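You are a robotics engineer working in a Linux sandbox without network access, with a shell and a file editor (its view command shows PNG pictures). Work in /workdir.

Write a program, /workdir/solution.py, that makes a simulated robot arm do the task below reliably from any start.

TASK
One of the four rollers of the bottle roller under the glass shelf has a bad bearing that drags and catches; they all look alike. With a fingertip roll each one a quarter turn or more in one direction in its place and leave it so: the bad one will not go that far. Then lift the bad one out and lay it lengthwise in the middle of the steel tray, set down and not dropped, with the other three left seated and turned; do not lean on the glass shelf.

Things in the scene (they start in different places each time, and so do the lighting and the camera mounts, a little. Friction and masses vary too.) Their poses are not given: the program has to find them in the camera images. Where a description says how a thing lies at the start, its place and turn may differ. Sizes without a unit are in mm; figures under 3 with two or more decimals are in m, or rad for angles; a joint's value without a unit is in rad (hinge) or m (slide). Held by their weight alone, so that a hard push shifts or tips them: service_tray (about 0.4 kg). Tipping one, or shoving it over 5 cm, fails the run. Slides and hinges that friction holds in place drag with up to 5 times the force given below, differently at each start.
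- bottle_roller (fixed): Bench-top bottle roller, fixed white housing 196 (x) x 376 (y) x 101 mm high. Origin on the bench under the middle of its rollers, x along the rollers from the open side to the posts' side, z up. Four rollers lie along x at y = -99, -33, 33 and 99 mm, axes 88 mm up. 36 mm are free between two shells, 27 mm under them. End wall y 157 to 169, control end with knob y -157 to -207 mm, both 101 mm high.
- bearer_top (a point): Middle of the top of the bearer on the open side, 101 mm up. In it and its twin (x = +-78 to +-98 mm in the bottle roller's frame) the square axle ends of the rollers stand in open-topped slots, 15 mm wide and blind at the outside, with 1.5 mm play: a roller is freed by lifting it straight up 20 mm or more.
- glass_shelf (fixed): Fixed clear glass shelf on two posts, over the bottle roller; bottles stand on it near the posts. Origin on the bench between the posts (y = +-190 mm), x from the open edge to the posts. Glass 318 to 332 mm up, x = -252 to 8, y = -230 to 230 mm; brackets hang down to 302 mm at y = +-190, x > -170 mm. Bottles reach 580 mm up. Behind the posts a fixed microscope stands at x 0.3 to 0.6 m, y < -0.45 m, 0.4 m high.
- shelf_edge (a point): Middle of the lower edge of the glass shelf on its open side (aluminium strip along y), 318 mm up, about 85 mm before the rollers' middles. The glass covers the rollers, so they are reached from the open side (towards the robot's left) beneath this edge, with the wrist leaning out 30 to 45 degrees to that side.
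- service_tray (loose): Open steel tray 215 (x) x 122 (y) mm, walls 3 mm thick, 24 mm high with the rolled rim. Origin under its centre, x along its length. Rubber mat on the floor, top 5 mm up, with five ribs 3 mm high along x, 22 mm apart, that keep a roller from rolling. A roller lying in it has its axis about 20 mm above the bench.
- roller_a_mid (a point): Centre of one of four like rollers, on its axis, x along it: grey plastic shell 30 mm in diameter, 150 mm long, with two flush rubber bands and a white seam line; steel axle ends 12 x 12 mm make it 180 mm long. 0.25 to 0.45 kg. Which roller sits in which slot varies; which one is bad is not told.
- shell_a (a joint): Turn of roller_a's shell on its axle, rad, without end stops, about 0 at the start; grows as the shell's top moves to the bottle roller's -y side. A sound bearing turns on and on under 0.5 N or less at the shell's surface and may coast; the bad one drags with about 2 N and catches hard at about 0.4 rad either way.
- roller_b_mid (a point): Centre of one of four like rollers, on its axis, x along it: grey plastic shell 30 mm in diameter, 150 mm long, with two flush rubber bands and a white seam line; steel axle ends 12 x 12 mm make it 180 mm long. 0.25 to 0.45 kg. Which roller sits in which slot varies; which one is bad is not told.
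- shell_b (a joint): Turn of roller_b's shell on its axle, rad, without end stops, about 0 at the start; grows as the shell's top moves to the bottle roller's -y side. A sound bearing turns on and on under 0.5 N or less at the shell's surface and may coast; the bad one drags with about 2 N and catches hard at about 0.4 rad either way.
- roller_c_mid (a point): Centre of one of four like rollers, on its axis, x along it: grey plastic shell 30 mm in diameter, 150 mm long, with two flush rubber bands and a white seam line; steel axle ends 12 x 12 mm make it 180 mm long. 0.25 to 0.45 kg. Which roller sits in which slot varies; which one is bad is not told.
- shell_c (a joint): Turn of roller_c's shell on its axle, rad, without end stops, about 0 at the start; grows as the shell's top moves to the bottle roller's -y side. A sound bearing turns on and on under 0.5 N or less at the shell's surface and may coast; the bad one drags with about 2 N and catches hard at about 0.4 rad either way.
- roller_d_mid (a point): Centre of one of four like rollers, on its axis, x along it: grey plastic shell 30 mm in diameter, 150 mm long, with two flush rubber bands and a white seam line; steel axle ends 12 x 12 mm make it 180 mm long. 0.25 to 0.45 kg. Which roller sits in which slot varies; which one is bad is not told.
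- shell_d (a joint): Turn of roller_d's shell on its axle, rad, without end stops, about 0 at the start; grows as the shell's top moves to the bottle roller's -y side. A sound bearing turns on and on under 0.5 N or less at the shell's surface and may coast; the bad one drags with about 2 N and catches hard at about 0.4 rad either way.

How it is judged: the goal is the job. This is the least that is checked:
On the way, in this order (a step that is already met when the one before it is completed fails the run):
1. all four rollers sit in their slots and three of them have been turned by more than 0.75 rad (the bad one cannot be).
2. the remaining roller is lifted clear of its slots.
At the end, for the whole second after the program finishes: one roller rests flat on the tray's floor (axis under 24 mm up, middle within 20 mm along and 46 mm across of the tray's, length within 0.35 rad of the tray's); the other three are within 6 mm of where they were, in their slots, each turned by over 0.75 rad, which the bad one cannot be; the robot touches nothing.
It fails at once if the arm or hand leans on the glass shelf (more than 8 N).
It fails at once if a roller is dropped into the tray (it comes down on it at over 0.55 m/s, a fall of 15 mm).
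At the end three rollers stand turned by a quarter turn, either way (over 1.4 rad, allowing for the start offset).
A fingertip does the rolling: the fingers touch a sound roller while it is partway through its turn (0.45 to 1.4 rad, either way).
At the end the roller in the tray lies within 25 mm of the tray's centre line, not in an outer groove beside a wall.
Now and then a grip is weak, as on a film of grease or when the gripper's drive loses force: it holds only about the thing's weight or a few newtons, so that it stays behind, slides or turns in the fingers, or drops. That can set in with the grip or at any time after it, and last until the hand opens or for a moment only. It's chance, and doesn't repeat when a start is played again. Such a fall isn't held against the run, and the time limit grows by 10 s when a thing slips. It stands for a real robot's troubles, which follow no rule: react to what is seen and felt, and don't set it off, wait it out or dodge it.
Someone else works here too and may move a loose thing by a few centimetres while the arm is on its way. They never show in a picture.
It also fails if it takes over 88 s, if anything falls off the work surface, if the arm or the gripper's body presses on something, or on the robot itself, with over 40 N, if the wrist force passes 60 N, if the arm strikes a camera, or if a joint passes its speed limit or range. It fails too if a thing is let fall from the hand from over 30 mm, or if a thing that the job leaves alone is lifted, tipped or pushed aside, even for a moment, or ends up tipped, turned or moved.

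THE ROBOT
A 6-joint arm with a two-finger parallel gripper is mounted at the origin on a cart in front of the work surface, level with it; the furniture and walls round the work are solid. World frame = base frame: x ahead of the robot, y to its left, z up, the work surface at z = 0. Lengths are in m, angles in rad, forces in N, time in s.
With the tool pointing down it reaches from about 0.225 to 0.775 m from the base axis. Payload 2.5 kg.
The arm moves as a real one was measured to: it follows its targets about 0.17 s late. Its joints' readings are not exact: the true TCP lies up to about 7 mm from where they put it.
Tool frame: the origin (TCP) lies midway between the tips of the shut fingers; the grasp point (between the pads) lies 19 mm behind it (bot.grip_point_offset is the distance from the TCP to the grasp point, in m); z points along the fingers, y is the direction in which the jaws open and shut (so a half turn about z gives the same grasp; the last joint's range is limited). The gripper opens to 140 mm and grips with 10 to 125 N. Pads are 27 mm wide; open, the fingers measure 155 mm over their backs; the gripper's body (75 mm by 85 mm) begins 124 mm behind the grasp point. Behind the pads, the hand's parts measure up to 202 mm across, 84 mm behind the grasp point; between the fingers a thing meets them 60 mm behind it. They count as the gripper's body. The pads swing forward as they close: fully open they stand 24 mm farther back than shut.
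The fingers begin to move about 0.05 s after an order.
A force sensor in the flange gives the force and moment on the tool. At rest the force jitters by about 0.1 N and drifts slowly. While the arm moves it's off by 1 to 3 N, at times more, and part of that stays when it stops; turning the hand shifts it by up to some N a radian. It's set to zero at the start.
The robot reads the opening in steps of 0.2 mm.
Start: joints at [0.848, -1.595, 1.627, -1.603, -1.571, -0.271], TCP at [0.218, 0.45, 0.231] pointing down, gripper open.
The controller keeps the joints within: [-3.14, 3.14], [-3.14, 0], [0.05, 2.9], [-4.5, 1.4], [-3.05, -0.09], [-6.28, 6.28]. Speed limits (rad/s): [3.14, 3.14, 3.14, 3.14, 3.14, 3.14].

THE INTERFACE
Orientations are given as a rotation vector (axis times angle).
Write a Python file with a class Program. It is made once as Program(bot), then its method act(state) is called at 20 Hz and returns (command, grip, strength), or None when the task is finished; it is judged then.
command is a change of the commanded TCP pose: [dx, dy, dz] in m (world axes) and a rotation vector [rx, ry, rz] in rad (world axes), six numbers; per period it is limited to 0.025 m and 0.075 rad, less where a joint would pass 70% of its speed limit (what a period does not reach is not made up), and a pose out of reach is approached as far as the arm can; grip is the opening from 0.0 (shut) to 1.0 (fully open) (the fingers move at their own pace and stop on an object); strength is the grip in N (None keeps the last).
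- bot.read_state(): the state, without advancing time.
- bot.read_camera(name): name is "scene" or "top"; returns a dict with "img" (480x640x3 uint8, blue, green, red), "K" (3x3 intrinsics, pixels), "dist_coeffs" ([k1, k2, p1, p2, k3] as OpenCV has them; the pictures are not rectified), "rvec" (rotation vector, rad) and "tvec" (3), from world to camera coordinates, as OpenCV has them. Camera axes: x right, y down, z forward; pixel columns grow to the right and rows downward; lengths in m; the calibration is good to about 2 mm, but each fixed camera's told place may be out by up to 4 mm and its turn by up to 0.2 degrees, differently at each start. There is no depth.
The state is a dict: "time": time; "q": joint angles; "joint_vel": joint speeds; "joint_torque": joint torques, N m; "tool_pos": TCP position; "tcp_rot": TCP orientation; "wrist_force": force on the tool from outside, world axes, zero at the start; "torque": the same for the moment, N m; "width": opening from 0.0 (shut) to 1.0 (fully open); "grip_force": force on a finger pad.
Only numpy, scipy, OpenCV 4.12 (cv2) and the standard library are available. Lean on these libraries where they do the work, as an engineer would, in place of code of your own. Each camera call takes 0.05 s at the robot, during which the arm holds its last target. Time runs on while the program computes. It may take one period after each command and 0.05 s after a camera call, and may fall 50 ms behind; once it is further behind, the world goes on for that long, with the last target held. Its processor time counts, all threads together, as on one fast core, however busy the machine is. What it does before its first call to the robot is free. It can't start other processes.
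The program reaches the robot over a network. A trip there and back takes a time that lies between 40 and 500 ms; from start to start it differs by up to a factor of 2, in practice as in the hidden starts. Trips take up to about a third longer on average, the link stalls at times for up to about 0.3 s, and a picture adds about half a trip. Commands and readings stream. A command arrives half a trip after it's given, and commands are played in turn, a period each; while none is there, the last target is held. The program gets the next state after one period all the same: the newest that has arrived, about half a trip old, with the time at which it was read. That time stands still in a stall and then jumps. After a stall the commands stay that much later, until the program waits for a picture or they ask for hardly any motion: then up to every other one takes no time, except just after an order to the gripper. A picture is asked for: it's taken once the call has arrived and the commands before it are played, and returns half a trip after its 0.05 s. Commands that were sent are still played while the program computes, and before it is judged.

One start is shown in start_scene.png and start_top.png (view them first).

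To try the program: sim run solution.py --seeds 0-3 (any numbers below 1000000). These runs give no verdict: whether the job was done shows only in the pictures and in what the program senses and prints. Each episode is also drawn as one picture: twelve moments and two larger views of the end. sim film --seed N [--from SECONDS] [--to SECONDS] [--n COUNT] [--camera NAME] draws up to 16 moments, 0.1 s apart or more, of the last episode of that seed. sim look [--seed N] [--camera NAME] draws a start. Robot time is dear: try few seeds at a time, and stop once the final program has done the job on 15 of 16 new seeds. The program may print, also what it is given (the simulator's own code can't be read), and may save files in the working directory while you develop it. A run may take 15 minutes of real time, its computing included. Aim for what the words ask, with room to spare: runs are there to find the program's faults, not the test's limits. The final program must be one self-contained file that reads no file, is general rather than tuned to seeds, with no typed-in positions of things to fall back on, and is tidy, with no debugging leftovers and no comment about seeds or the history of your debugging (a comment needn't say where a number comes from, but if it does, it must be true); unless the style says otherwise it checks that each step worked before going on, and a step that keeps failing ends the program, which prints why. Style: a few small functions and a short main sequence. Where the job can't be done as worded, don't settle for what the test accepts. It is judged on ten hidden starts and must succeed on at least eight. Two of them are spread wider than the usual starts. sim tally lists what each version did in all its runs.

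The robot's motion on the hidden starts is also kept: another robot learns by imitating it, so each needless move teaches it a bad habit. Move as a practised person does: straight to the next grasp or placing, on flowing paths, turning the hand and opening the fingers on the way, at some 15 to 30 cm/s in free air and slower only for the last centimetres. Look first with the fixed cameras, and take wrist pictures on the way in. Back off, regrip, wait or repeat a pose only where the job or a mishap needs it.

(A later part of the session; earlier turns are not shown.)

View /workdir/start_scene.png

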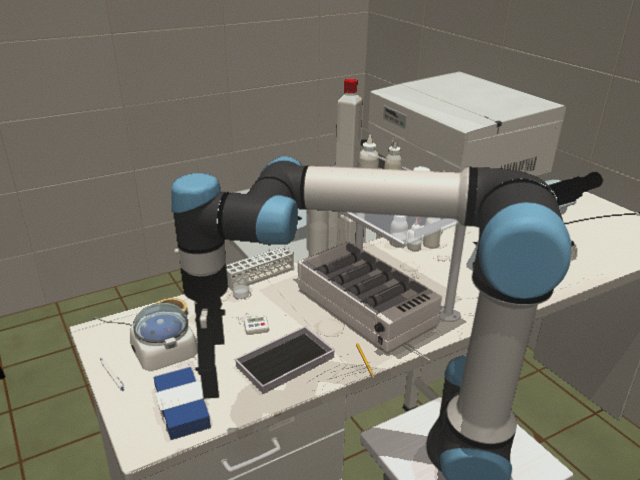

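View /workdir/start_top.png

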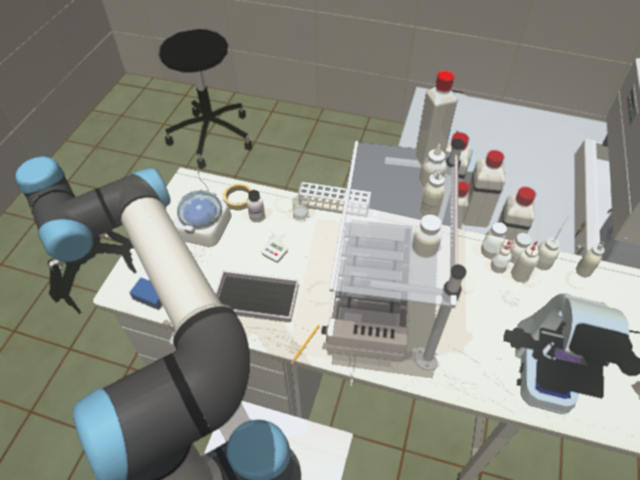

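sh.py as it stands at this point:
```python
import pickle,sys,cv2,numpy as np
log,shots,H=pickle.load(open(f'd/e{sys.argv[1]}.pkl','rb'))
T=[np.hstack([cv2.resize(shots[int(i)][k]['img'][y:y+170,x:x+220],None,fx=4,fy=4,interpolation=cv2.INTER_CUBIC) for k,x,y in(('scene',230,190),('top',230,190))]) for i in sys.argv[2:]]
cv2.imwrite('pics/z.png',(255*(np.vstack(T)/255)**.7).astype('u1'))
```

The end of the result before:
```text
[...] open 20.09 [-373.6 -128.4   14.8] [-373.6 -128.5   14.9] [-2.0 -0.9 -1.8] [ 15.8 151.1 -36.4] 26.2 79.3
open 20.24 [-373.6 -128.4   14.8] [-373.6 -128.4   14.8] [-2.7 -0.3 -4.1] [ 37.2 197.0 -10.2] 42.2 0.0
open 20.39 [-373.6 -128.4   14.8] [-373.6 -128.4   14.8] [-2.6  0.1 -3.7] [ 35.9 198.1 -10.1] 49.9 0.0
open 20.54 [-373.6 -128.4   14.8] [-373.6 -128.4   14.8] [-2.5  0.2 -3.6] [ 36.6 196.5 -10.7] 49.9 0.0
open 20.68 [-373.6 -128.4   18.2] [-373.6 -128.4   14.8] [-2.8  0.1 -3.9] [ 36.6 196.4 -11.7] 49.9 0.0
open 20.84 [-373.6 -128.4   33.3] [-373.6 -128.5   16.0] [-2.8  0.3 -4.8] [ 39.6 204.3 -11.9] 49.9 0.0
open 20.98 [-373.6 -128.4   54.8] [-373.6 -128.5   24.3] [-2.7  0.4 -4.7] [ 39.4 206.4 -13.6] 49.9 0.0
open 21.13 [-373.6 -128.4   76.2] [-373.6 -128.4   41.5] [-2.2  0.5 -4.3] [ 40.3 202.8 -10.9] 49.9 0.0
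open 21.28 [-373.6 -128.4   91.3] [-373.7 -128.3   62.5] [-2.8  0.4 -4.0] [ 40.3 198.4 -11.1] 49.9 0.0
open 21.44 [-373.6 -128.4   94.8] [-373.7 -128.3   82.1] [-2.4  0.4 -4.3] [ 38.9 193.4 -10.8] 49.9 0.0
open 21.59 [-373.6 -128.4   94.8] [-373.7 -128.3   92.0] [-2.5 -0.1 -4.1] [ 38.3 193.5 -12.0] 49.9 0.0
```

```bash
cd /workdir; cat > sh.py <<'E'
import pickle,sys,cv2,numpy as np
log,shots,H=pickle.load(open(f'd/e{sys.argv[1]}.pkl','rb'))
T=[np.hstack([cv2.resize(shots[int(i)][k]['img'][y:y+190,x:x+290],None,fx=3,fy=3,interpolation=cv2.INTER_CUBIC) for k,x,y in(('scene',160,220),('top',160,190))]) for i in sys.argv[2:]]
cv2.imwrite('pics/z.png',(255*(np.vstack(T)/255)**.7).astype('u1'))
E
python3 sh.py 32840 2 3 4 5
```

View /workdir/pics/z.png

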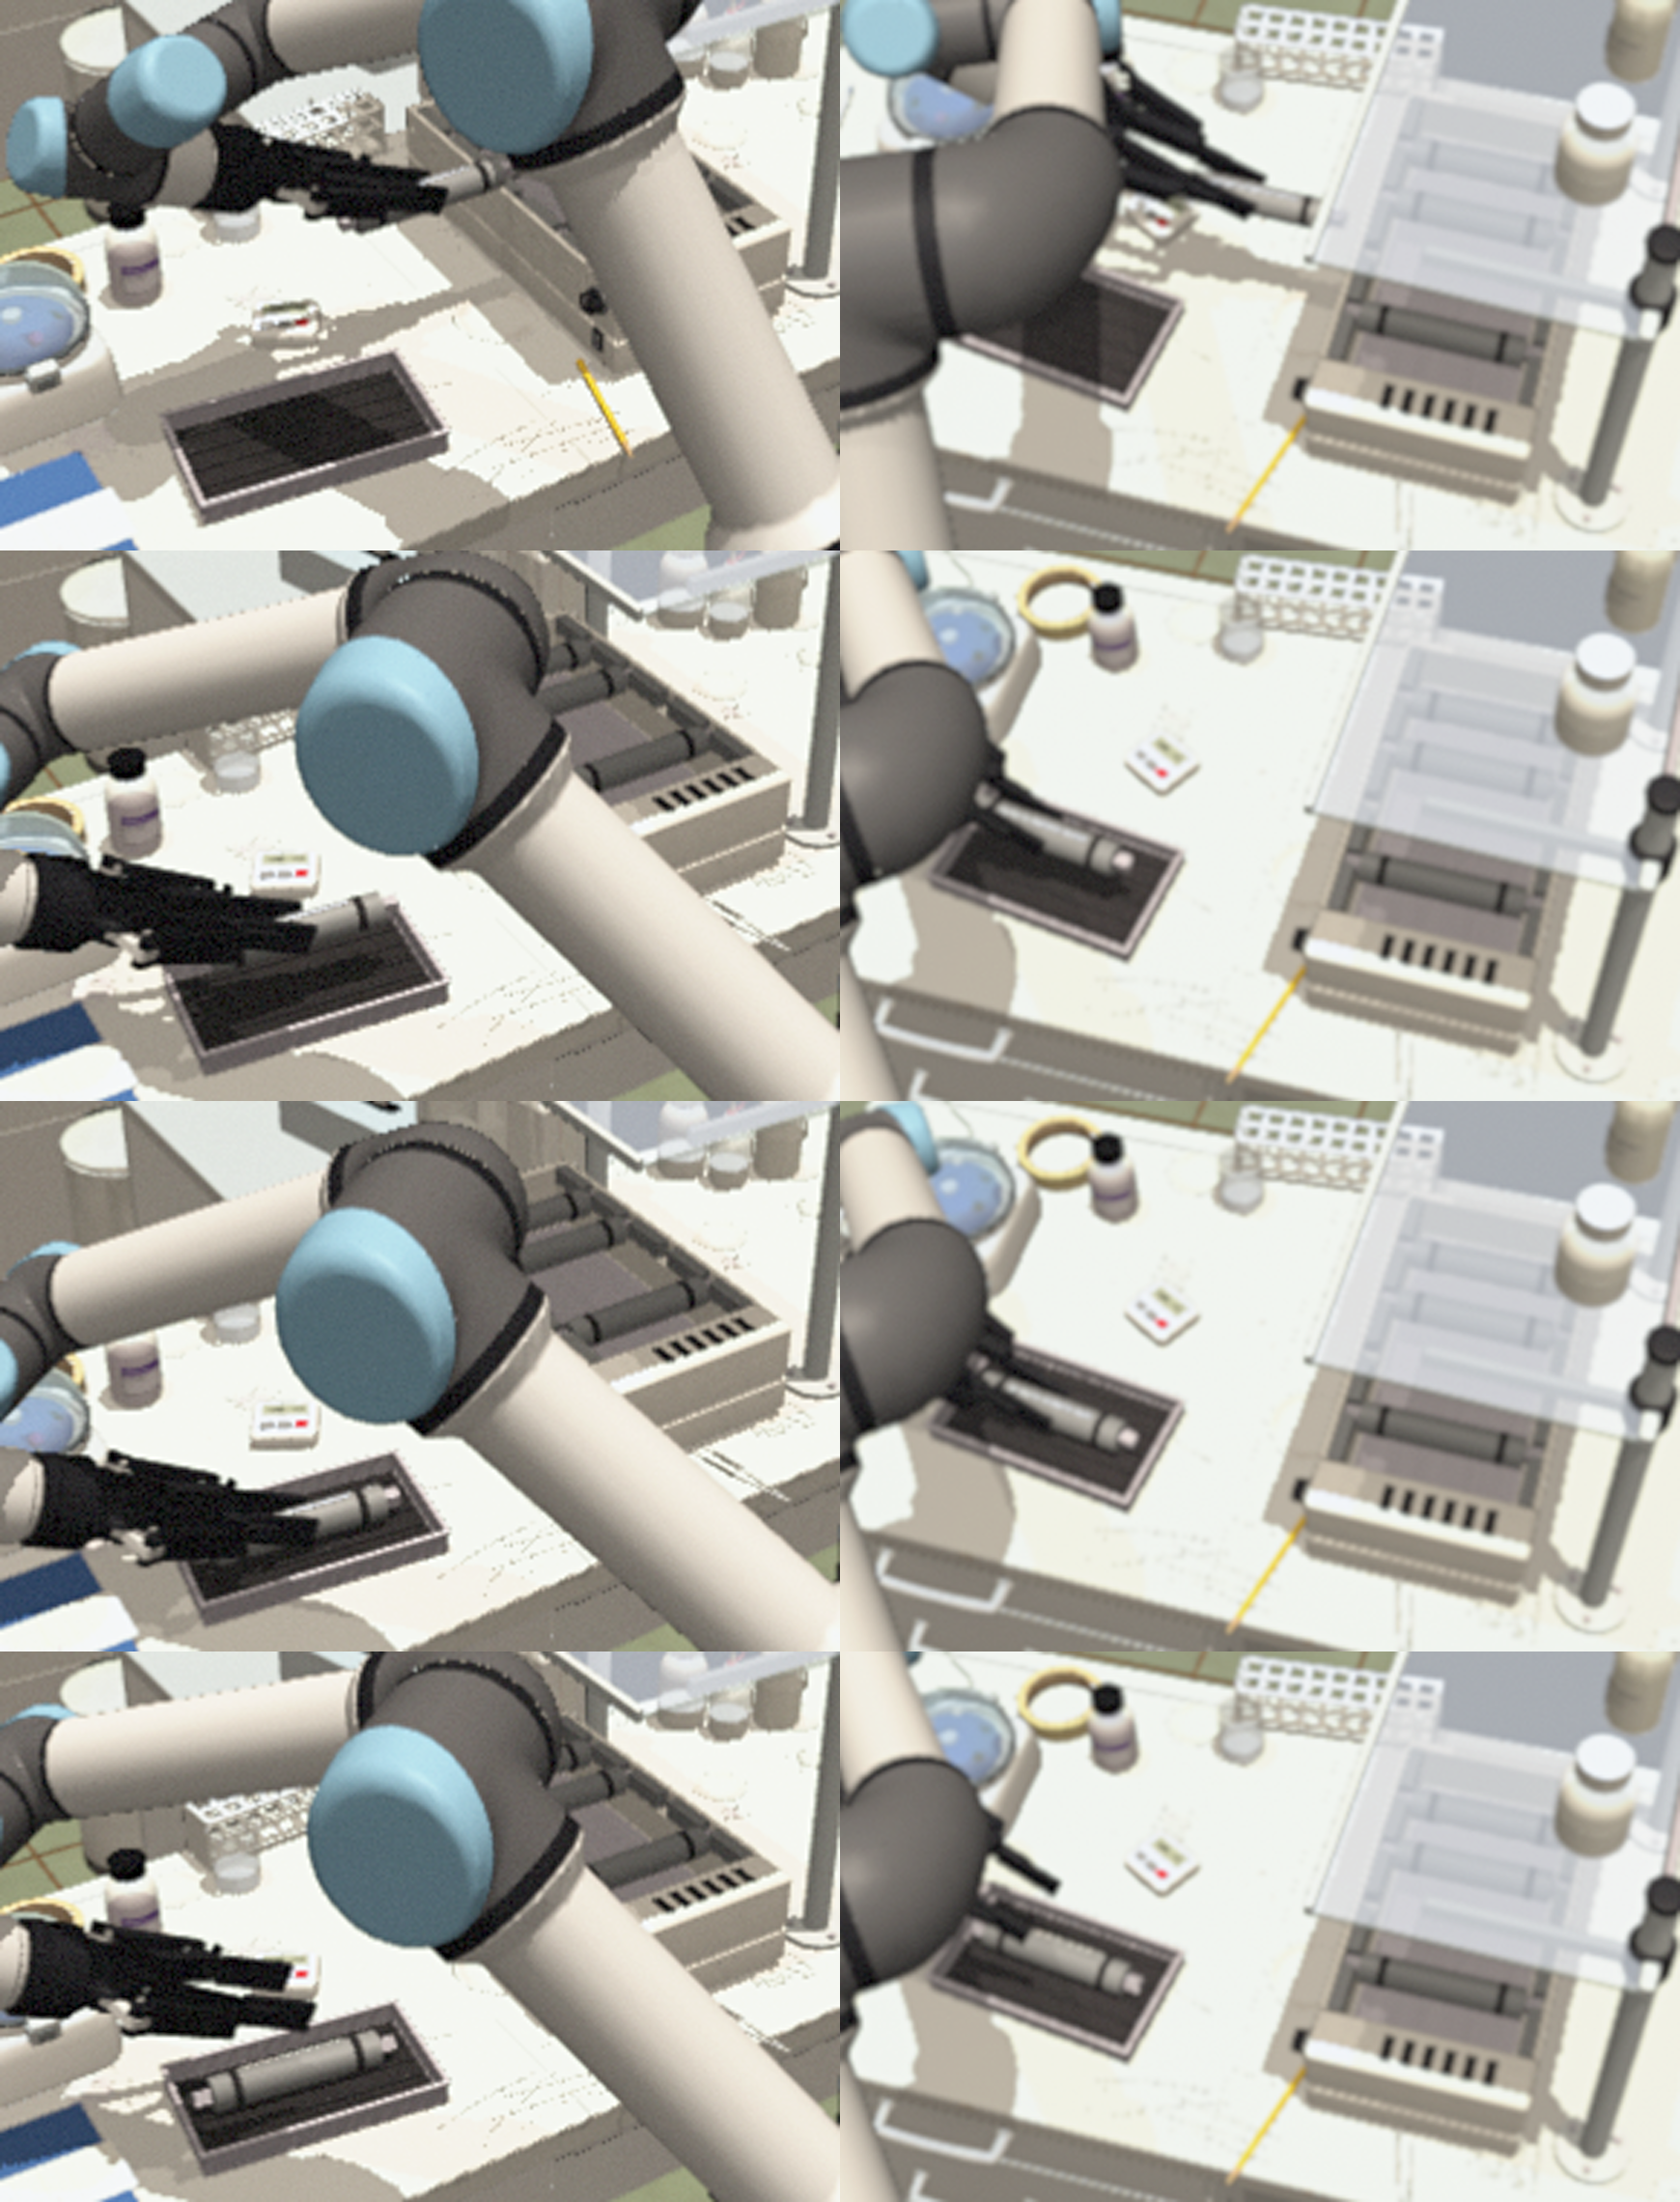

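```bash
cd /workdir; cat > solution.py <<'E'
"""Roll the four rollers with the fingertips, feel the bad one and lay it in the tray.

The cameras give the poses of the bottle roller and the tray. One sweep of the
fingertips turns all rollers and tells their height, their place and their drag.
Motions are generators that yield one command per control period.
"""
from collections import namedtuple

import cv2
import numpy as np
from scipy.interpolate import BSpline
from scipy.spatial.transform import Rotation

DT = 0.05
UP = np.array([0.0, 0.0, 1.0])
ACROSS = -np.pi / 2         # yaw of a thing whose x axis points to the robot's right

SLOT_Y = np.array([-0.099, -0.033, 0.033, 0.099])
AXIS_Z, RADIUS, BAND_X = 0.088, 0.015, 0.054
TRAY_AXIS_Z = 0.020
GROOVE_Y = -0.009           # just short of the middle of the groove beside the centre rib

FULL_OPENING, PAD_HALF_WIDTH = 0.140, 0.0135
SHELF_LEAN = np.radians(65)  # so far out that the first wrist joint passes beside the glass
SWEEP_X, SWEEP_GAP, SWEEP_SPEED = -0.02, 0.011, 0.05
PRESS = 0.003               # how far the fingertips are aimed below a roller's top
PAD_STIFFNESS = 5500        # pad force per metre that a fingertip gives way
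ENOUGH_ROLL = 0.026         # shell travel; a quarter turn is 0.0236
GRIP_DEPTH, GRIP_GAP, GRIP_FORCE = 0.011, 0.052, 60
TOUCH_SPEED, ACCELERATION, TURN_RATE = 0.014, 0.7, 1.1


class Failure(Exception):
    """A step that keeps failing."""


# ---------------------------------------------------------------- seeing

def place(pose, points):
    """Points given in the frame pose = (x, y, yaw), in world coordinates."""
    c, s = np.cos(pose[2]), np.sin(pose[2])
    return np.asarray(points) @ np.array([[c, s, 0], [-s, c, 0], [0, 0, 1]]) + [pose[0], pose[1], 0]


def local(pose, points):
    """World points in the frame pose = (x, y, yaw)."""
    return place((0, 0, -pose[2]), np.asarray(points) - [pose[0], pose[1], 0])


class View:
    """One picture, which tells the log brightness at which world points appear."""

    def __init__(self, bot, name):
        shot = bot.read_camera(name)
        grey = cv2.cvtColor(shot["img"], cv2.COLOR_BGR2GRAY).astype(np.float32)
        self.image = np.log(cv2.GaussianBlur(grey, (0, 0), 0.6) + 8)
        self.R, self.t = cv2.Rodrigues(shot["rvec"])[0], shot["tvec"]
        self.K, self.k1 = shot["K"], float(shot["dist_coeffs"][0])
        self.eye = -self.R.T @ self.t

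    def brightness(self, origins, offsets):
        """Table of the brightness at every origin (rows) plus every offset (columns)."""
        a, b = np.float32(origins @ self.R.T + self.t), np.float32(offsets @ self.R.T)
        x, y, z = (a[:, i, None] + b[:, i] for i in range(3))
        x, y = x / z, y / z
        scale = 1 + self.k1 * (x * x + y * y)
        K = np.float32(self.K)
        return cv2.remap(self.image, x * scale * K[0, 0] + K[0, 2], y * scale * K[1, 1] + K[1, 2],
                         cv2.INTER_LINEAR, borderMode=cv2.BORDER_REPLICATE)


def steps(reach, step):
    return np.arange(-reach, reach + step / 2, step)


def search(view, marks, pose, xs, ys, turns, cap):
    """Score and pose, out of a grid round pose, at which (dark, light) point pairs fit best."""
    grid = np.stack(np.meshgrid(pose[0] + xs, pose[1] + ys, 0), -1).reshape(-1, 3)
    fits = []
    for yaw in pose[2] + turns:
        dark, light = (view.brightness(grid, place((0, 0, yaw), marks[:, i])) for i in (0, 1))
        scores = np.clip(light - dark, -cap, cap).mean(1)
        fits.append((scores.max(), np.r_[grid[scores.argmax(), :2], yaw]))
    return max(fits, key=lambda fit: fit[0])


def refine(view, marks, pose, step, turn, cap):
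    for k in (1, 0.5, 0.25):
        near = np.arange(-3, 4) * k
        score, pose = search(view, marks, pose, near * step, near * step, near * turn, cap)
    return score, pose


def find_housing(scene, top):
    """The bottle roller's pose in each view, from its six vents and the rollers' rubber bands."""
    centre = np.array([0.013, -0.1795, 0])
    vents = np.array([[(x, y, 0.1015), (x + dx, y + dy, 0.1015)]
                      for x in steps(0.045, 0.018) for s in (-1, 1)
                      for y, dx, dy in ((-0.007, s * 0.009, 0), (0.007, s * 0.009, 0), (s * 0.009, 0, s * 0.006))])
    bands = np.array([[(x + dx, y - RADIUS * np.sin(a), AXIS_Z + RADIUS * np.cos(a)) for dx in (0, side)]
                      for y in SLOT_Y for x in (-BAND_X, BAND_X)
                      for a in np.linspace(-0.1, 1.5, 5) for side in (-0.007, 0.007)])
    marks = np.vstack([vents, bands - centre])
    _, rough = search(top, vents, (0.42, -0.08, ACROSS), steps(0.16, 0.004), steps(0.2, 0.003), steps(0.48, 0.12), 0.7)
    _, rough = refine(top, vents, rough, 0.002, 0.03, 1)
    poses = []
    for view in (scene, top):
        _, pose = search(view, marks, rough, steps(0.021, 0.003), steps(0.012, 0.002), steps(0.06, 0.015), 1)
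        score, pose = refine(view, marks, pose, 0.0015, 0.007, 1)
        if score < 0.12:
            return None
        poses.append(np.r_[place(pose, -centre)[:2], pose[2]])
    return poses if abs(poses[0][2] - poses[1][2]) < 0.04 else None


def tray_marks(view, pose, margin):
    """(dark, light) point pairs round the visible part of the mat and round the tray's outline."""
    eye = local(pose, view.eye)
    pairs = []
    for axis in (0, 1):
        half, along = np.roll([0.1045, 0.058], axis)
        for side in (-1, 1):
            parallax = side * eye[axis] / eye[2]
            mat = half - 0.019 * max(parallax, 0)
            outline = half + 0.003 + 0.024 * max(-parallax, 0)
            for t in np.linspace(-0.75, 0.75, 12) * along:
                for edges, z in (((mat - margin, mat + margin), 0.005), ((outline - 0.006, outline + margin), 0)):
                    pairs.append([(*np.roll([side * e, t], axis), z) for e in edges])
    return np.array(pairs)


def find_tray(view, near=(0.48, 0.24, ACROSS), reach=0.2, turn=0.6):
    """The tray's pose, or None."""
    shifts = steps(reach, 0.007)
    _, pose = search(view, tray_marks(view, near, 0.006)[::3], near, shifts, shifts, steps(turn, 0.1), 0.3)
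    score, pose = refine(view, tray_marks(view, pose, 0.003), pose, 0.003, 0.025, 0.3)
    print('tray',round(float(score),3),pose.round(4))
    return pose if score > 0.1 else None


# ---------------------------------------------------------------- moving

def hand(yaw, lean):
    """Jaws across a roller of that yaw, the wrist leaning out over the roller's -x end."""
    return Rotation.from_euler("ZY", [yaw, np.pi - lean])


class Arm:
    """Keeps the commanded pose. Positions are those of the fingertips' lower edge."""

    EDGE = np.array([PAD_HALF_WIDTH, 0, 0])

    def __init__(self, state):
        self.state = state
        self.rot = Rotation.from_rotvec(state["tcp_rot"])
        self.pos = self.tip()
        self.speed, self.gap, self.strength = 0.0, FULL_OPENING, GRIP_FORCE

    def tip(self):
        return self.state["tool_pos"] + Rotation.from_rotvec(self.state["tcp_rot"]).apply(self.EDGE)

    def step(self, pos, rot=None):
        rot = self.rot if rot is None else rot
        shift = pos - rot.apply(self.EDGE) - self.pos + self.rot.apply(self.EDGE)
        turn = (rot * self.rot.inv()).as_rotvec()
        self.speed = np.linalg.norm(pos - self.pos) / DT
        self.pos, self.rot = pos, rot
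        return np.r_[shift, turn], self.gap / FULL_OPENING, self.strength

    def hold(self, seconds):
        for _ in range(round(seconds / DT)):
            yield self.step(self.pos)

    def glide(self, points, rot=None, speed=0.28, end_speed=0.0, turning=(0, 1)):
        """Follow the points with rounded corners, turning to rot over the given share of the way."""
        points = np.vstack([self.pos, *points])
        k = min(2, len(points) - 1)
        knots = np.r_[[0] * k, np.linspace(0, 1, len(points) - k + 1), [1] * k]
        path = BSpline(knots, points, k)(np.linspace(0, 1, 150))
        way = np.r_[0, np.cumsum(np.linalg.norm(np.diff(path, axis=0), axis=1) + 1e-9)]
        start = self.rot
        turn = np.zeros(3) if rot is None else (rot * start.inv()).as_rotvec()
        share = np.clip((way / way[-1] - turning[0]) / (turning[1] - turning[0]), 0, 1)
        share = share * share * (3 - 2 * share)
        bend = np.linalg.norm(np.gradient(np.gradient(path, way, axis=0), way, axis=0), axis=1)
        limit = np.minimum(np.sqrt(ACCELERATION / (bend + 1e-6)),
                           TURN_RATE / (np.linalg.norm(turn) * np.gradient(share, way) + 1e-6)).clip(0.01, speed)
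        limit[[0, -1]] = self.speed, end_speed
        v = np.sqrt(limit ** 2 + 2 * ACCELERATION * np.abs(way - way[:, None])).min(1)
        times = np.r_[0, np.cumsum(2 * np.diff(way) / (v[1:] + v[:-1]))]
        for t in np.linspace(0, times[-1], int(times[-1] / DT) + 2)[1:]:
            *pos, turned = (np.interp(t, times, column) for column in (*path.T, share))
            yield self.step(np.array(pos), Rotation.from_rotvec(turned * turn) * start)
        self.speed = end_speed


# ---------------------------------------------------------------- rolling

Touch = namedtuple("Touch", "y top drag rolled")


def sweep(arm, housing, end_y, top):
    """Draw the fingertips towards -y over the rollers; returns rows of (y, height, pressure, drag)."""
    y, speed, rows = local(housing, arm.pos)[1], 0.0, []
    while not rows or rows[-1][0] > end_y + 0.012:
        _, at_y, at_z = local(housing, arm.tip())
        pad = arm.state["grip_force"]
        rows.append((at_y, at_z + pad / PAD_STIFFNESS, 2 * pad, local((0, 0, housing[2]), arm.state["wrist_force"])[1]))
        top = max((row[1] for row in rows if row[2] > 0.6 and row[0] < at_y + 0.06), default=top)
        speed = min(speed + 0.005, SWEEP_SPEED if pad < 8 else TOUCH_SPEED)
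        y = max(y - speed * DT, end_y)
        yield arm.step(place(housing, (SWEEP_X, y, top - PRESS)))
    return np.array(rows)


def read_touch(rows, slot_y):
    """What a sweep felt of one roller: its place and height, drag over pressure, and shell travel."""
    y, height, pressure, force = rows.T
    on = (np.abs(y - slot_y) < 0.033) & (pressure > 0.6)
    if on.sum() < 3:
        raise Failure("the fingertips met no roller where one was seen")
    drag = force[on] - np.median(force[pressure < 0.2])
    rolling = on & (pressure > 1 + 1.5 * drag.mean())
    return Touch(np.average(y[on], weights=pressure[on]), height[on].max(),
                 drag.sum() / pressure[on].sum(), -np.gradient(y)[rolling].sum())


def roll_all(arm, housing):
    """Turn every roller; returns the slot of the one that catches and the middle of that roller."""
    arm.gap = SWEEP_GAP
    y, top = SLOT_Y[-1] + 0.013, AXIS_Z + RADIUS
    yield from arm.glide(place(housing, [(-0.22, y, 0.17), (SWEEP_X, y, top + 0.035), (SWEEP_X, y, top + 0.009)]),
                         hand(housing[2], SHELF_LEAN), end_speed=TOUCH_SPEED, turning=(0, 0.85))
    while arm.state["grip_force"] < 0.3:
        if arm.pos[2] < top - 0.02:
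            raise Failure("the fingertips met no roller where one was seen")
        yield arm.step(arm.pos - UP * TOUCH_SPEED * DT)
    rows = yield from sweep(arm, housing, SLOT_Y[0] - 0.038, arm.tip()[2])
    touches = [read_touch(rows, y) for y in SLOT_Y]
    print(np.round(touches,4))
    *sound, bad = np.argsort([touch.drag for touch in touches])
    if touches[bad].drag < max(0.3, 1.5 * touches[sound[-1]].drag):
        raise Failure("no single roller catches")
    # The last roller's touch is lopsided, as the fingertips landed on it.
    shift = np.mean([touches[i].y - SLOT_Y[i] for i in sound if i < 3])
    for i in sorted(sound):
        yield from roll_on(arm, housing, SLOT_Y[i] + shift, touches[i])
    return place(housing, (0, SLOT_Y[bad] + shift, touches[bad].top - RADIUS)), place(housing, (0, shift, 0))


def roll_on(arm, housing, y, touch):
    """Stroke a sound roller again for as long as it is short of its quarter turn."""
    rolled, strokes = touch.rolled, 0
    while rolled < ENOUGH_ROLL:
        if strokes == 2:
            raise Failure("a sound roller does not turn")
        here, start, high = local(housing, arm.pos)[1], y + 0.026, touch.top + 0.014
        yield from arm.glide(place(housing, [(SWEEP_X, here, high), (SWEEP_X, start, high),
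                                             (SWEEP_X, start, touch.top - PRESS)]))
        yield from arm.hold(0.2)
        rows = yield from sweep(arm, housing, y - 0.033, touch.top)
        rolled, strokes = rolled + read_touch(rows, y).rolled, strokes + 1


# ---------------------------------------------------------------- carrying

def job(bot, arm):
    scene, top = View(bot, "scene"), View(bot, "top")
    seen = find_housing(scene, top)
    housing = np.mean(seen, axis=0)
    print(np.round(seen,4))
    middle, felt = yield from roll_all(arm, housing)
    bias = np.r_[felt[:2] - seen[0][:2], 0]
    grasp = middle - UP * GRIP_DEPTH
    high = grasp[2] + 0.042
    yield from arm.glide([np.r_[arm.pos[:2], high]], end_speed=0.05)
    arm.gap = GRIP_GAP
    yield from arm.glide([np.r_[grasp[:2], high + 0.01], np.r_[grasp[:2], high-.01], grasp])
    tray = find_tray(View(bot, "scene"))
    arm.gap = 0
    yield from arm.hold(0.4)
    R=hand(tray[2], SHELF_LEAN)
    out=place(housing,(-0.23,local(housing,grasp)[1],high))
    yield from arm.glide([grasp + UP * 0.02, grasp + UP * 0.042, np.r_[place(housing,(-0.03,local(housing,grasp)[1],0))[:2],high], out, place(tray + bias, (0, GROOVE_Y, 0.09)), place(tray + bias, (0, GROOVE_Y, 0.06))], R, turning=(0.3, 0.95))
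    tray = find_tray(View(bot, "scene"), tray, 0.07, 0.3)
    z = TRAY_AXIS_Z - GRIP_DEPTH + middle[2] - AXIS_Z
    yield from arm.glide([place(tray + bias, (0, GROOVE_Y, 0.045)), place(tray + bias, (0, GROOVE_Y, z + 0.008))], hand(tray[2], SHELF_LEAN), end_speed=TOUCH_SPEED)
    yield from arm.hold(0.1)
    f0 = arm.state["wrist_force"][2]
    while arm.state["wrist_force"][2] - f0 < 3 and arm.pos[2] > z - 0.015:
        yield arm.step(arm.pos - UP * TOUCH_SPEED * DT)
    print('set', round(arm.tip()[2] - z, 4), arm.state['width']*140)
    yield arm.step(np.r_[arm.pos[:2], arm.tip()[2]])
    arm.gap = GRIP_GAP
    yield from arm.hold(0.3)
    yield from arm.glide([arm.pos + UP * 0.09])
    yield from arm.hold(0.1)
    find_tray(View(bot, "scene"), tray, 0.07, 0.3);View(bot, "top")


class Program:
    def __init__(self, bot):
        self.arm = Arm(bot.read_state())
        self.job = job(bot, self.arm)

    def act(self, state):
        self.arm.state = state
        try:
            return next(self.job, None)
        except Failure as failure:
            print("Stopped:", failure)
            return None
E
cat > wrap.py <<'E'


import pickle
_P=Program
class _Bot:
    def __init__(s,b): s.b=b;s.shots=[];s.t=0
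    def read_state(s): return s.b.read_state()
    def read_camera(s,n):
        d=s.b.read_camera(n);s.shots.append((n,s.t,d));return d
class Program(_P):
    def __init__(s,bot): s.b=_Bot(bot);s.log=[];super().__init__(s.b)
    def act(s,st):
        s.b.t=st['time']
        try: r=super().act(st)
        except Exception:
            import traceback;print(traceback.format_exc());r=None
        g=s.job;names=[]
        while g is not None and getattr(g,'gi_frame',None): names.append(g.__name__);g=g.gi_yieldfrom
        s.log.append(('/'.join(names[1:]),s.arm.pos.copy(),s.arm.gap,st,s.arm.tip()))
        if r is None:
            n='%05d'%(abs(s.b.shots[0][2]['tvec'][0])*1e5);print('id',n)
            pickle.dump((s.log,s.b.shots),open('/workdir/d/r%s.pkl'%n,'wb'))
        return r
E
cat > t12.py <<'E'
from solution import *
import solution,v,pickle,time
class B:
    def __init__(s,d): s.d=d
    def read_camera(s,n): return s.d[n]
print(hand(0,1.1).as_matrix().round(2), hand(ACROSS,0).as_matrix().round(2))
for i in range(16):
    b=B(v.load(i));t=time.process_time();V=[View(b,k) for k in('scene','top')]
    print(i,np.round(find_housing(*V),4).tolist(),round(time.process_time()-t,2),end=' ');t=time.process_time();find_tray(V[0])
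print(time.process_time()-t)
for d in pickle.load(open('d/e32840.pkl','rb'))[1]: find_tray(View(B(d),'scene'))
E
OMP_NUM_THREADS=1 python3 t12.py
```

```text
[[-0.45  0.    0.89]
 [ 0.    1.    0.  ]
 [-0.89  0.   -0.45]] [[-0.  1.  0.]
 [ 1.  0. -0.]
 [-0.  0. -1.]]
0 [[0.5619, -0.0815, -1.3688], [0.5747, -0.0847, -1.3705]] 0.43 tray 0.284 [ 0.452   0.1698 -1.7083]
1 [[0.5388, -0.0848, -1.4173], [0.5362, -0.0862, -1.418]] 0.4 tray 0.29 [ 0.5445  0.1783 -1.3958]
2 [[0.5721, -0.1269, -1.6815], [0.5826, -0.1363, -1.678]] 0.39 tray 0.297 [ 0.4613  0.243  -1.3895]
3 [[0.5436, -0.1361, -1.5385], [0.538, -0.1372, -1.5403]] 0.39 tray 0.27 [ 0.4388  0.3128 -1.627 ]
4 [[0.5921, -0.1188, -1.6625], [0.5856, -0.1239, -1.6775]] 0.4 tray 0.259 [ 0.3898  0.28   -1.4958]
5 [[0.57, -0.1076, -1.5783], [0.5621, -0.1112, -1.58]] 0.4 tray 0.196 [ 0.445   0.2913 -1.7208]
6 [[0.5809, -0.1379, -1.5708], [0.5749, -0.1374, -1.5725]] 0.4 tray 0.252 [ 0.4175  0.2888 -1.3333]
7 [[0.5864, -0.0882, -1.5553], [0.5946, -0.0893, -1.55]] 0.38 tray 0.216 [ 0.427   0.28   -1.5708]
8 [[0.5479, -0.0962, -1.4613], [0.5374, -0.0945, -1.463]] 0.42 tray 0.232 [ 0.4465  0.2755 -1.4395]
9 [[0.5466, -0.0982, -1.467], [0.5536, -0.1019, -1.4653]] 0.42 tray 0.28 [ 0.4013  0.3168 -1.4958]
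10 [[0.581, -0.1402, -1.5713], [0.5799, -0.1407, -1.5713]] 0.43 tray 0.292 [ 0.4793  0.218  -1.3958]
11 [[0.5783, -0.1159, -1.6868], [0.5768, -0.12, -1.6903]] 0.41 tray 0.24 [ 0.396   0.209  -1.6833]
12 [[0.5543, -0.0987, -1.5628], [0.5513, -0.0951, -1.5628]] 0.42 tray 0.294 [ 0.5025  0.19   -1.4145]
13 [[0.5903, -0.1218, -1.4935], [0.5918, -0.1198, -1.4935]] 0.36 tray 0.294 [ 0.4303  0.1855 -1.5958]
14 [[0.5638, -0.129, -1.3978], [0.5605, -0.1274, -1.3995]] 0.4 tray 0.246 [ 0.441   0.2463 -1.6458]
15 [[0.5561, -0.0953, -1.588], [0.5609, -0.0934, -1.5835]] 0.4 tray 0.286 [ 0.4355  0.2438 -1.4458]
0.20743386499999872
tray 0.196 [ 0.445   0.2913 -1.7208]
tray 0.292 [ 0.4425  0.2643 -1.677 ]
tray 0.293 [ 0.4425  0.2648 -1.6833]
tray 0.234 [ 0.4443  0.264  -1.6895]
tray 0.249 [ 0.442   0.257  -1.7145]
tray 0.256 [ 0.4443  0.264  -1.6833]
```

```bash
cd /workdir; python3 - <<'E'
s=open('solution.py').read()
s=s.replace("scores = np.clip(light - dark, -cap, cap).mean(1)","scores = cap * np.tanh((light - dark) / cap).mean(1)")
s=s.replace("""tray_marks(view, pose, 0.003), pose, 0.003, 0.025, 0.3)
""","""tray_marks(view, pose, 0.003), pose, 0.003, 0.025, 0.3)
    _, pose = refine(view, tray_marks(view, pose, 0.002)[::2], pose, 0.0015, 0.01, 0.4)
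""")
open('solution.py','w').write(s)
E
OMP_NUM_THREADS=1 python3 t12.py | tail -24 | cut -c1-130; cat solution.py wrap.py > x.py; sim run x.py --seeds 0-4,6-8
```

```text
 [-0.  0. -1.]]
0 [[0.5619, -0.0815, -1.3688], [0.5746, -0.0848, -1.3688]] 0.43 tray 0.252 [ 0.4543  0.1709 -1.707 ]
1 [[0.5388, -0.0847, -1.4173], [0.5362, -0.0863, -1.4173]] 0.39 tray 0.276 [ 0.5445  0.1764 -1.417 ]
2 [[0.5721, -0.1271, -1.6828], [0.5822, -0.1365, -1.6793]] 0.39 tray 0.282 [ 0.4594  0.2426 -1.3958]
3 [[0.544, -0.1364, -1.5403], [0.5384, -0.1372, -1.5403]] 0.39 tray 0.255 [ 0.4391  0.3139 -1.637 ]
4 [[0.5921, -0.1187, -1.663], [0.5856, -0.1238, -1.6753]] 0.39 tray 0.247 [ 0.3909  0.281  -1.5145]
5 [[0.5706, -0.1078, -1.5778], [0.5623, -0.1109, -1.5778]] 0.37 tray 0.188 [ 0.4458  0.2976 -1.7058]
6 [[0.5809, -0.1378, -1.5725], [0.5753, -0.1374, -1.5725]] 0.34 tray 0.237 [ 0.4168  0.2884 -1.342 ]
7 [[0.5864, -0.0884, -1.5575], [0.5946, -0.0893, -1.5495]] 0.32 tray 0.202 [ 0.4289  0.2793 -1.5708]
8 [[0.5479, -0.0963, -1.4623], [0.5377, -0.0945, -1.4605]] 0.35 tray 0.218 [ 0.4473  0.2748 -1.4445]
9 [[0.5469, -0.0983, -1.4653], [0.554, -0.1023, -1.4653]] 0.33 tray 0.271 [ 0.4009  0.3171 -1.507 ]
10 [[0.5814, -0.1402, -1.5713], [0.5803, -0.141, -1.573]] 0.31 tray 0.267 [ 0.4793  0.218  -1.4045]
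11 [[0.5787, -0.1162, -1.6868], [0.5771, -0.1201, -1.6903]] 0.35 tray 0.225 [ 0.3956  0.2079 -1.7108]
12 [[0.5542, -0.0986, -1.5615], [0.5512, -0.095, -1.5615]] 0.32 tray 0.286 [ 0.5014  0.1893 -1.4345]
13 [[0.5904, -0.1217, -1.4953], [0.5918, -0.1198, -1.4935]] 0.34 tray 0.286 [ 0.4295  0.1863 -1.6195]
14 [[0.5641, -0.1291, -1.3988], [0.5608, -0.1274, -1.3995]] 0.33 tray 0.223 [ 0.4399  0.2444 -1.6383]
15 [[0.5569, -0.0958, -1.5875], [0.561, -0.0934, -1.5858]] 0.37 tray 0.277 [ 0.4355  0.2453 -1.4633]
0.15832025099999925
tray 0.188 [ 0.4458  0.2976 -1.7058]
tray 0.281 [ 0.4414  0.264  -1.702 ]
tray 0.28 [ 0.4418  0.264  -1.7045]
tray 0.226 [ 0.4439  0.2644 -1.682 ]
tray 0.238 [ 0.4416  0.2529 -1.742 ]
tray 0.247 [ 0.4439  0.264  -1.687 ]
seed 0: ran (20.62 s)
  peaks (forces smoothed over 0.04 s; joint_speed as a share of its limit): {'wrist_N': 21.56, 'joint_speed': 0.64}
  printed:
    [[ 0.5619 -0.0815 -1.3688]
     [ 0.5746 -0.0848 -1.3688]]
    [[-0.0917  0.1085  0.908   0.0123]
     [-0.0253  0.1074  0.0729  0.0348]
     [ 0.0411  0.1079  0.0949  0.0349]
     [ 0.1055  0.1083 -0.0151  0.0241]]
    tray 0.224 [ 0.4531  0.1704 -1.7183]
    tray 0.175 [ 0.4543  0.1713 -1.7008]
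    set 0.0011 26.676
    tray 0.219 [ 0.4535  0.1714 -1.717 ]
    id 29247
seed 1: ran (20.12 s)
  peaks (forces smoothed over 0.04 s; joint_speed as a share of its limit): {'wrist_N': 21.18, 'joint_speed': 0.38}
  printed:
    [[ 0.5388 -0.0847 -1.4173]
     [ 0.5362 -0.0863 -1.4173]]
    [[-0.0929  0.1067  0.0641  0.0352]
     [-0.0266  0.1072  0.0928  0.0322]
     [ 0.039   0.1076  0.163   0.025 ]
     [ 0.1048  0.1095  0.4107  0.0196]]
    tray 0.251 [ 0.5438  0.1768 -1.4108]
    tray 0.204 [ 0.5466  0.1771 -1.3833]
    set 0.0009 26.676
    tray 0.245 [ 0.5455  0.176  -1.3995]
    id 32451
seed 2: ran (18.66 s)
  peaks (forces smoothed over 0.04 s; joint_speed as a share of its limit): {'wrist_N': 21.46, 'joint_speed': 0.32}; upsets: ['service_tray was moved 19 mm at 13.7 s']
  printed:
    [[ 0.5721 -0.1271 -1.6828]
     [ 0.5822 -0.1365 -1.6793]]
    [[-0.0928  0.1067  0.0869  0.0324]
     [-0.027   0.1072  0.0839  0.0348]
     [ 0.0395  0.1077  0.1294  0.0323]
     [ 0.1061  0.1085  0.3577  0.0188]]
    tray 0.282 [ 0.4594  0.2426 -1.3958]
    tray 0.183 [ 0.4804  0.2345 -1.397 ]
    set 0.0012 26.847
    tray 0.233 [ 0.4759  0.2334 -1.392 ]
    id 28615
seed 3: ran (20.62 s, 0.05 s of it while the program computed)
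  peaks (forces smoothed over 0.04 s; joint_speed as a share of its limit): {'wrist_N': 24.51, 'joint_speed': 0.39}; upsets: ['service_tray was moved 25 mm at 0.9 s']
  printed:
    [[ 0.544  -0.1364 -1.5403]
     [ 0.5384 -0.1372 -1.5403]]
    [[-0.0962  0.1068  0.0657  0.0253]
     [-0.0328  0.1086  0.8659  0.0085]
     [ 0.0344  0.1076  0.1047  0.0328]
     [ 0.1036  0.1082  0.0433  0.0294]]
    tray 0.284 [ 0.4251  0.3355 -1.617 ]
    tray 0.203 [ 0.4248  0.3356 -1.6045]
    set 0.0 26.676
    tray 0.236 [ 0.4251  0.3358 -1.6058]
    id 29786
seed 4: ran (24.41 s)
  peaks (forces smoothed over 0.04 s; joint_speed as a share of its limit): {'wrist_N': 26.72, 'joint_speed': 0.32}
  printed:
    [[ 0.5921 -0.1187 -1.663 ]
     [ 0.5856 -0.1238 -1.6753]]
    [[-0.0904  0.1068  0.0824  0.0325]
     [-0.0241  0.1073  0.2606  0.0199]
     [ 0.0398  0.1093  0.9936  0.0025]
     [ 0.1075  0.1084 -0.0641  0.0251]]
    tray 0.283 [ 0.3909  0.281  -1.5183]
    tray 0.226 [ 0.392   0.2814 -1.5008]
    set -0.0006 26.676
    tray 0.224 [ 0.3909  0.2815 -1.5158]
    id 30610
seed 6: ran (19.74 s, 0.06 s of it while the program computed)
  peaks (forces smoothed over 0.04 s; joint_speed as a share of its limit): {'wrist_N': 19.19, 'joint_speed': 0.35}
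  printed:
    [[ 0.5809 -0.1378 -1.5725]
     [ 0.5753 -0.1374 -1.5725]]
    [[-0.0988  0.1069  0.1446  0.0324]
     [-0.0324  0.1074  0.0964  0.032 ]
     [ 0.034   0.1079  0.0806  0.0273]
     [ 0.1049  0.1097  0.4242  0.0257]]
    tray 0.282 [ 0.4168  0.288  -1.3408]
    tray 0.22 [ 0.419   0.2884 -1.3333]
    set -0.0004 26.676
    tray 0.226 [ 0.4165  0.2888 -1.337 ]
    id 32639
seed 7: ran (24.13 s)
  peaks (forces smoothed over 0.04 s; joint_speed as a share of its limit): {'wrist_N': 22.43, 'joint_speed': 0.33}
  printed:
    [[ 0.5864 -0.0884 -1.5575]
     [ 0.5946 -0.0893 -1.5495]]
    [[-0.0913  0.1068  0.072   0.0325]
     [-0.0247  0.1074  0.1828  0.02  ]
     [ 0.0397  0.1093  0.9171  0.0093]
     [ 0.1059  0.1085 -0.0579  0.0258]]
    tray 0.266 [ 0.4289  0.2788 -1.5808]
    tray 0.209 [ 0.4293  0.2799 -1.572 ]
    set 0.0007 26.676
    tray 0.232 [ 0.4289  0.2796 -1.5758]
    id 29752
seed 8: ran (20.91 s)
  peaks (forces smoothed over 0.04 s; joint_speed as a share of its limit): {'wrist_N': 38.99, 'joint_speed': 0.39}; upsets: ['service_tray was moved 16 mm at 15.8 s']
  printed:
    [[ 0.5479 -0.0963 -1.4623]
     [ 0.5377 -0.0945 -1.4605]]
    [[-0.0976  0.1067  0.2439  0.0222]
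     [-0.0333  0.1086  0.8687  0.0097]
     [ 0.0335  0.1076  0.0917  0.0324]
     [ 0.1053  0.1081  0.1616  0.0303]]
    tray 0.256 [ 0.4476  0.274  -1.447 ]
    tray 0.192 [ 0.4579  0.288  -1.4345]
    set 0.0008 26.676
    tray 0.218 [ 0.4564  0.288  -1.4533]
    id 30029
seed 0 drawn, picture: /workdir/pics/film_28_0.png
seed 1 drawn, picture: /workdir/pics/film_28_1.png
seed 2 drawn, picture: /workdir/pics/film_28_2.png
seed 3 drawn, picture: /workdir/pics/film_28_3.png
seed 4 drawn, picture: /workdir/pics/film_28_4.png
seed 6 drawn, picture: /workdir/pics/film_28_6.png
seed 7 drawn, picture: /workdir/pics/film_28_7.png
seed 8 drawn, picture: /workdir/pics/film_28_8.png
8 run
```

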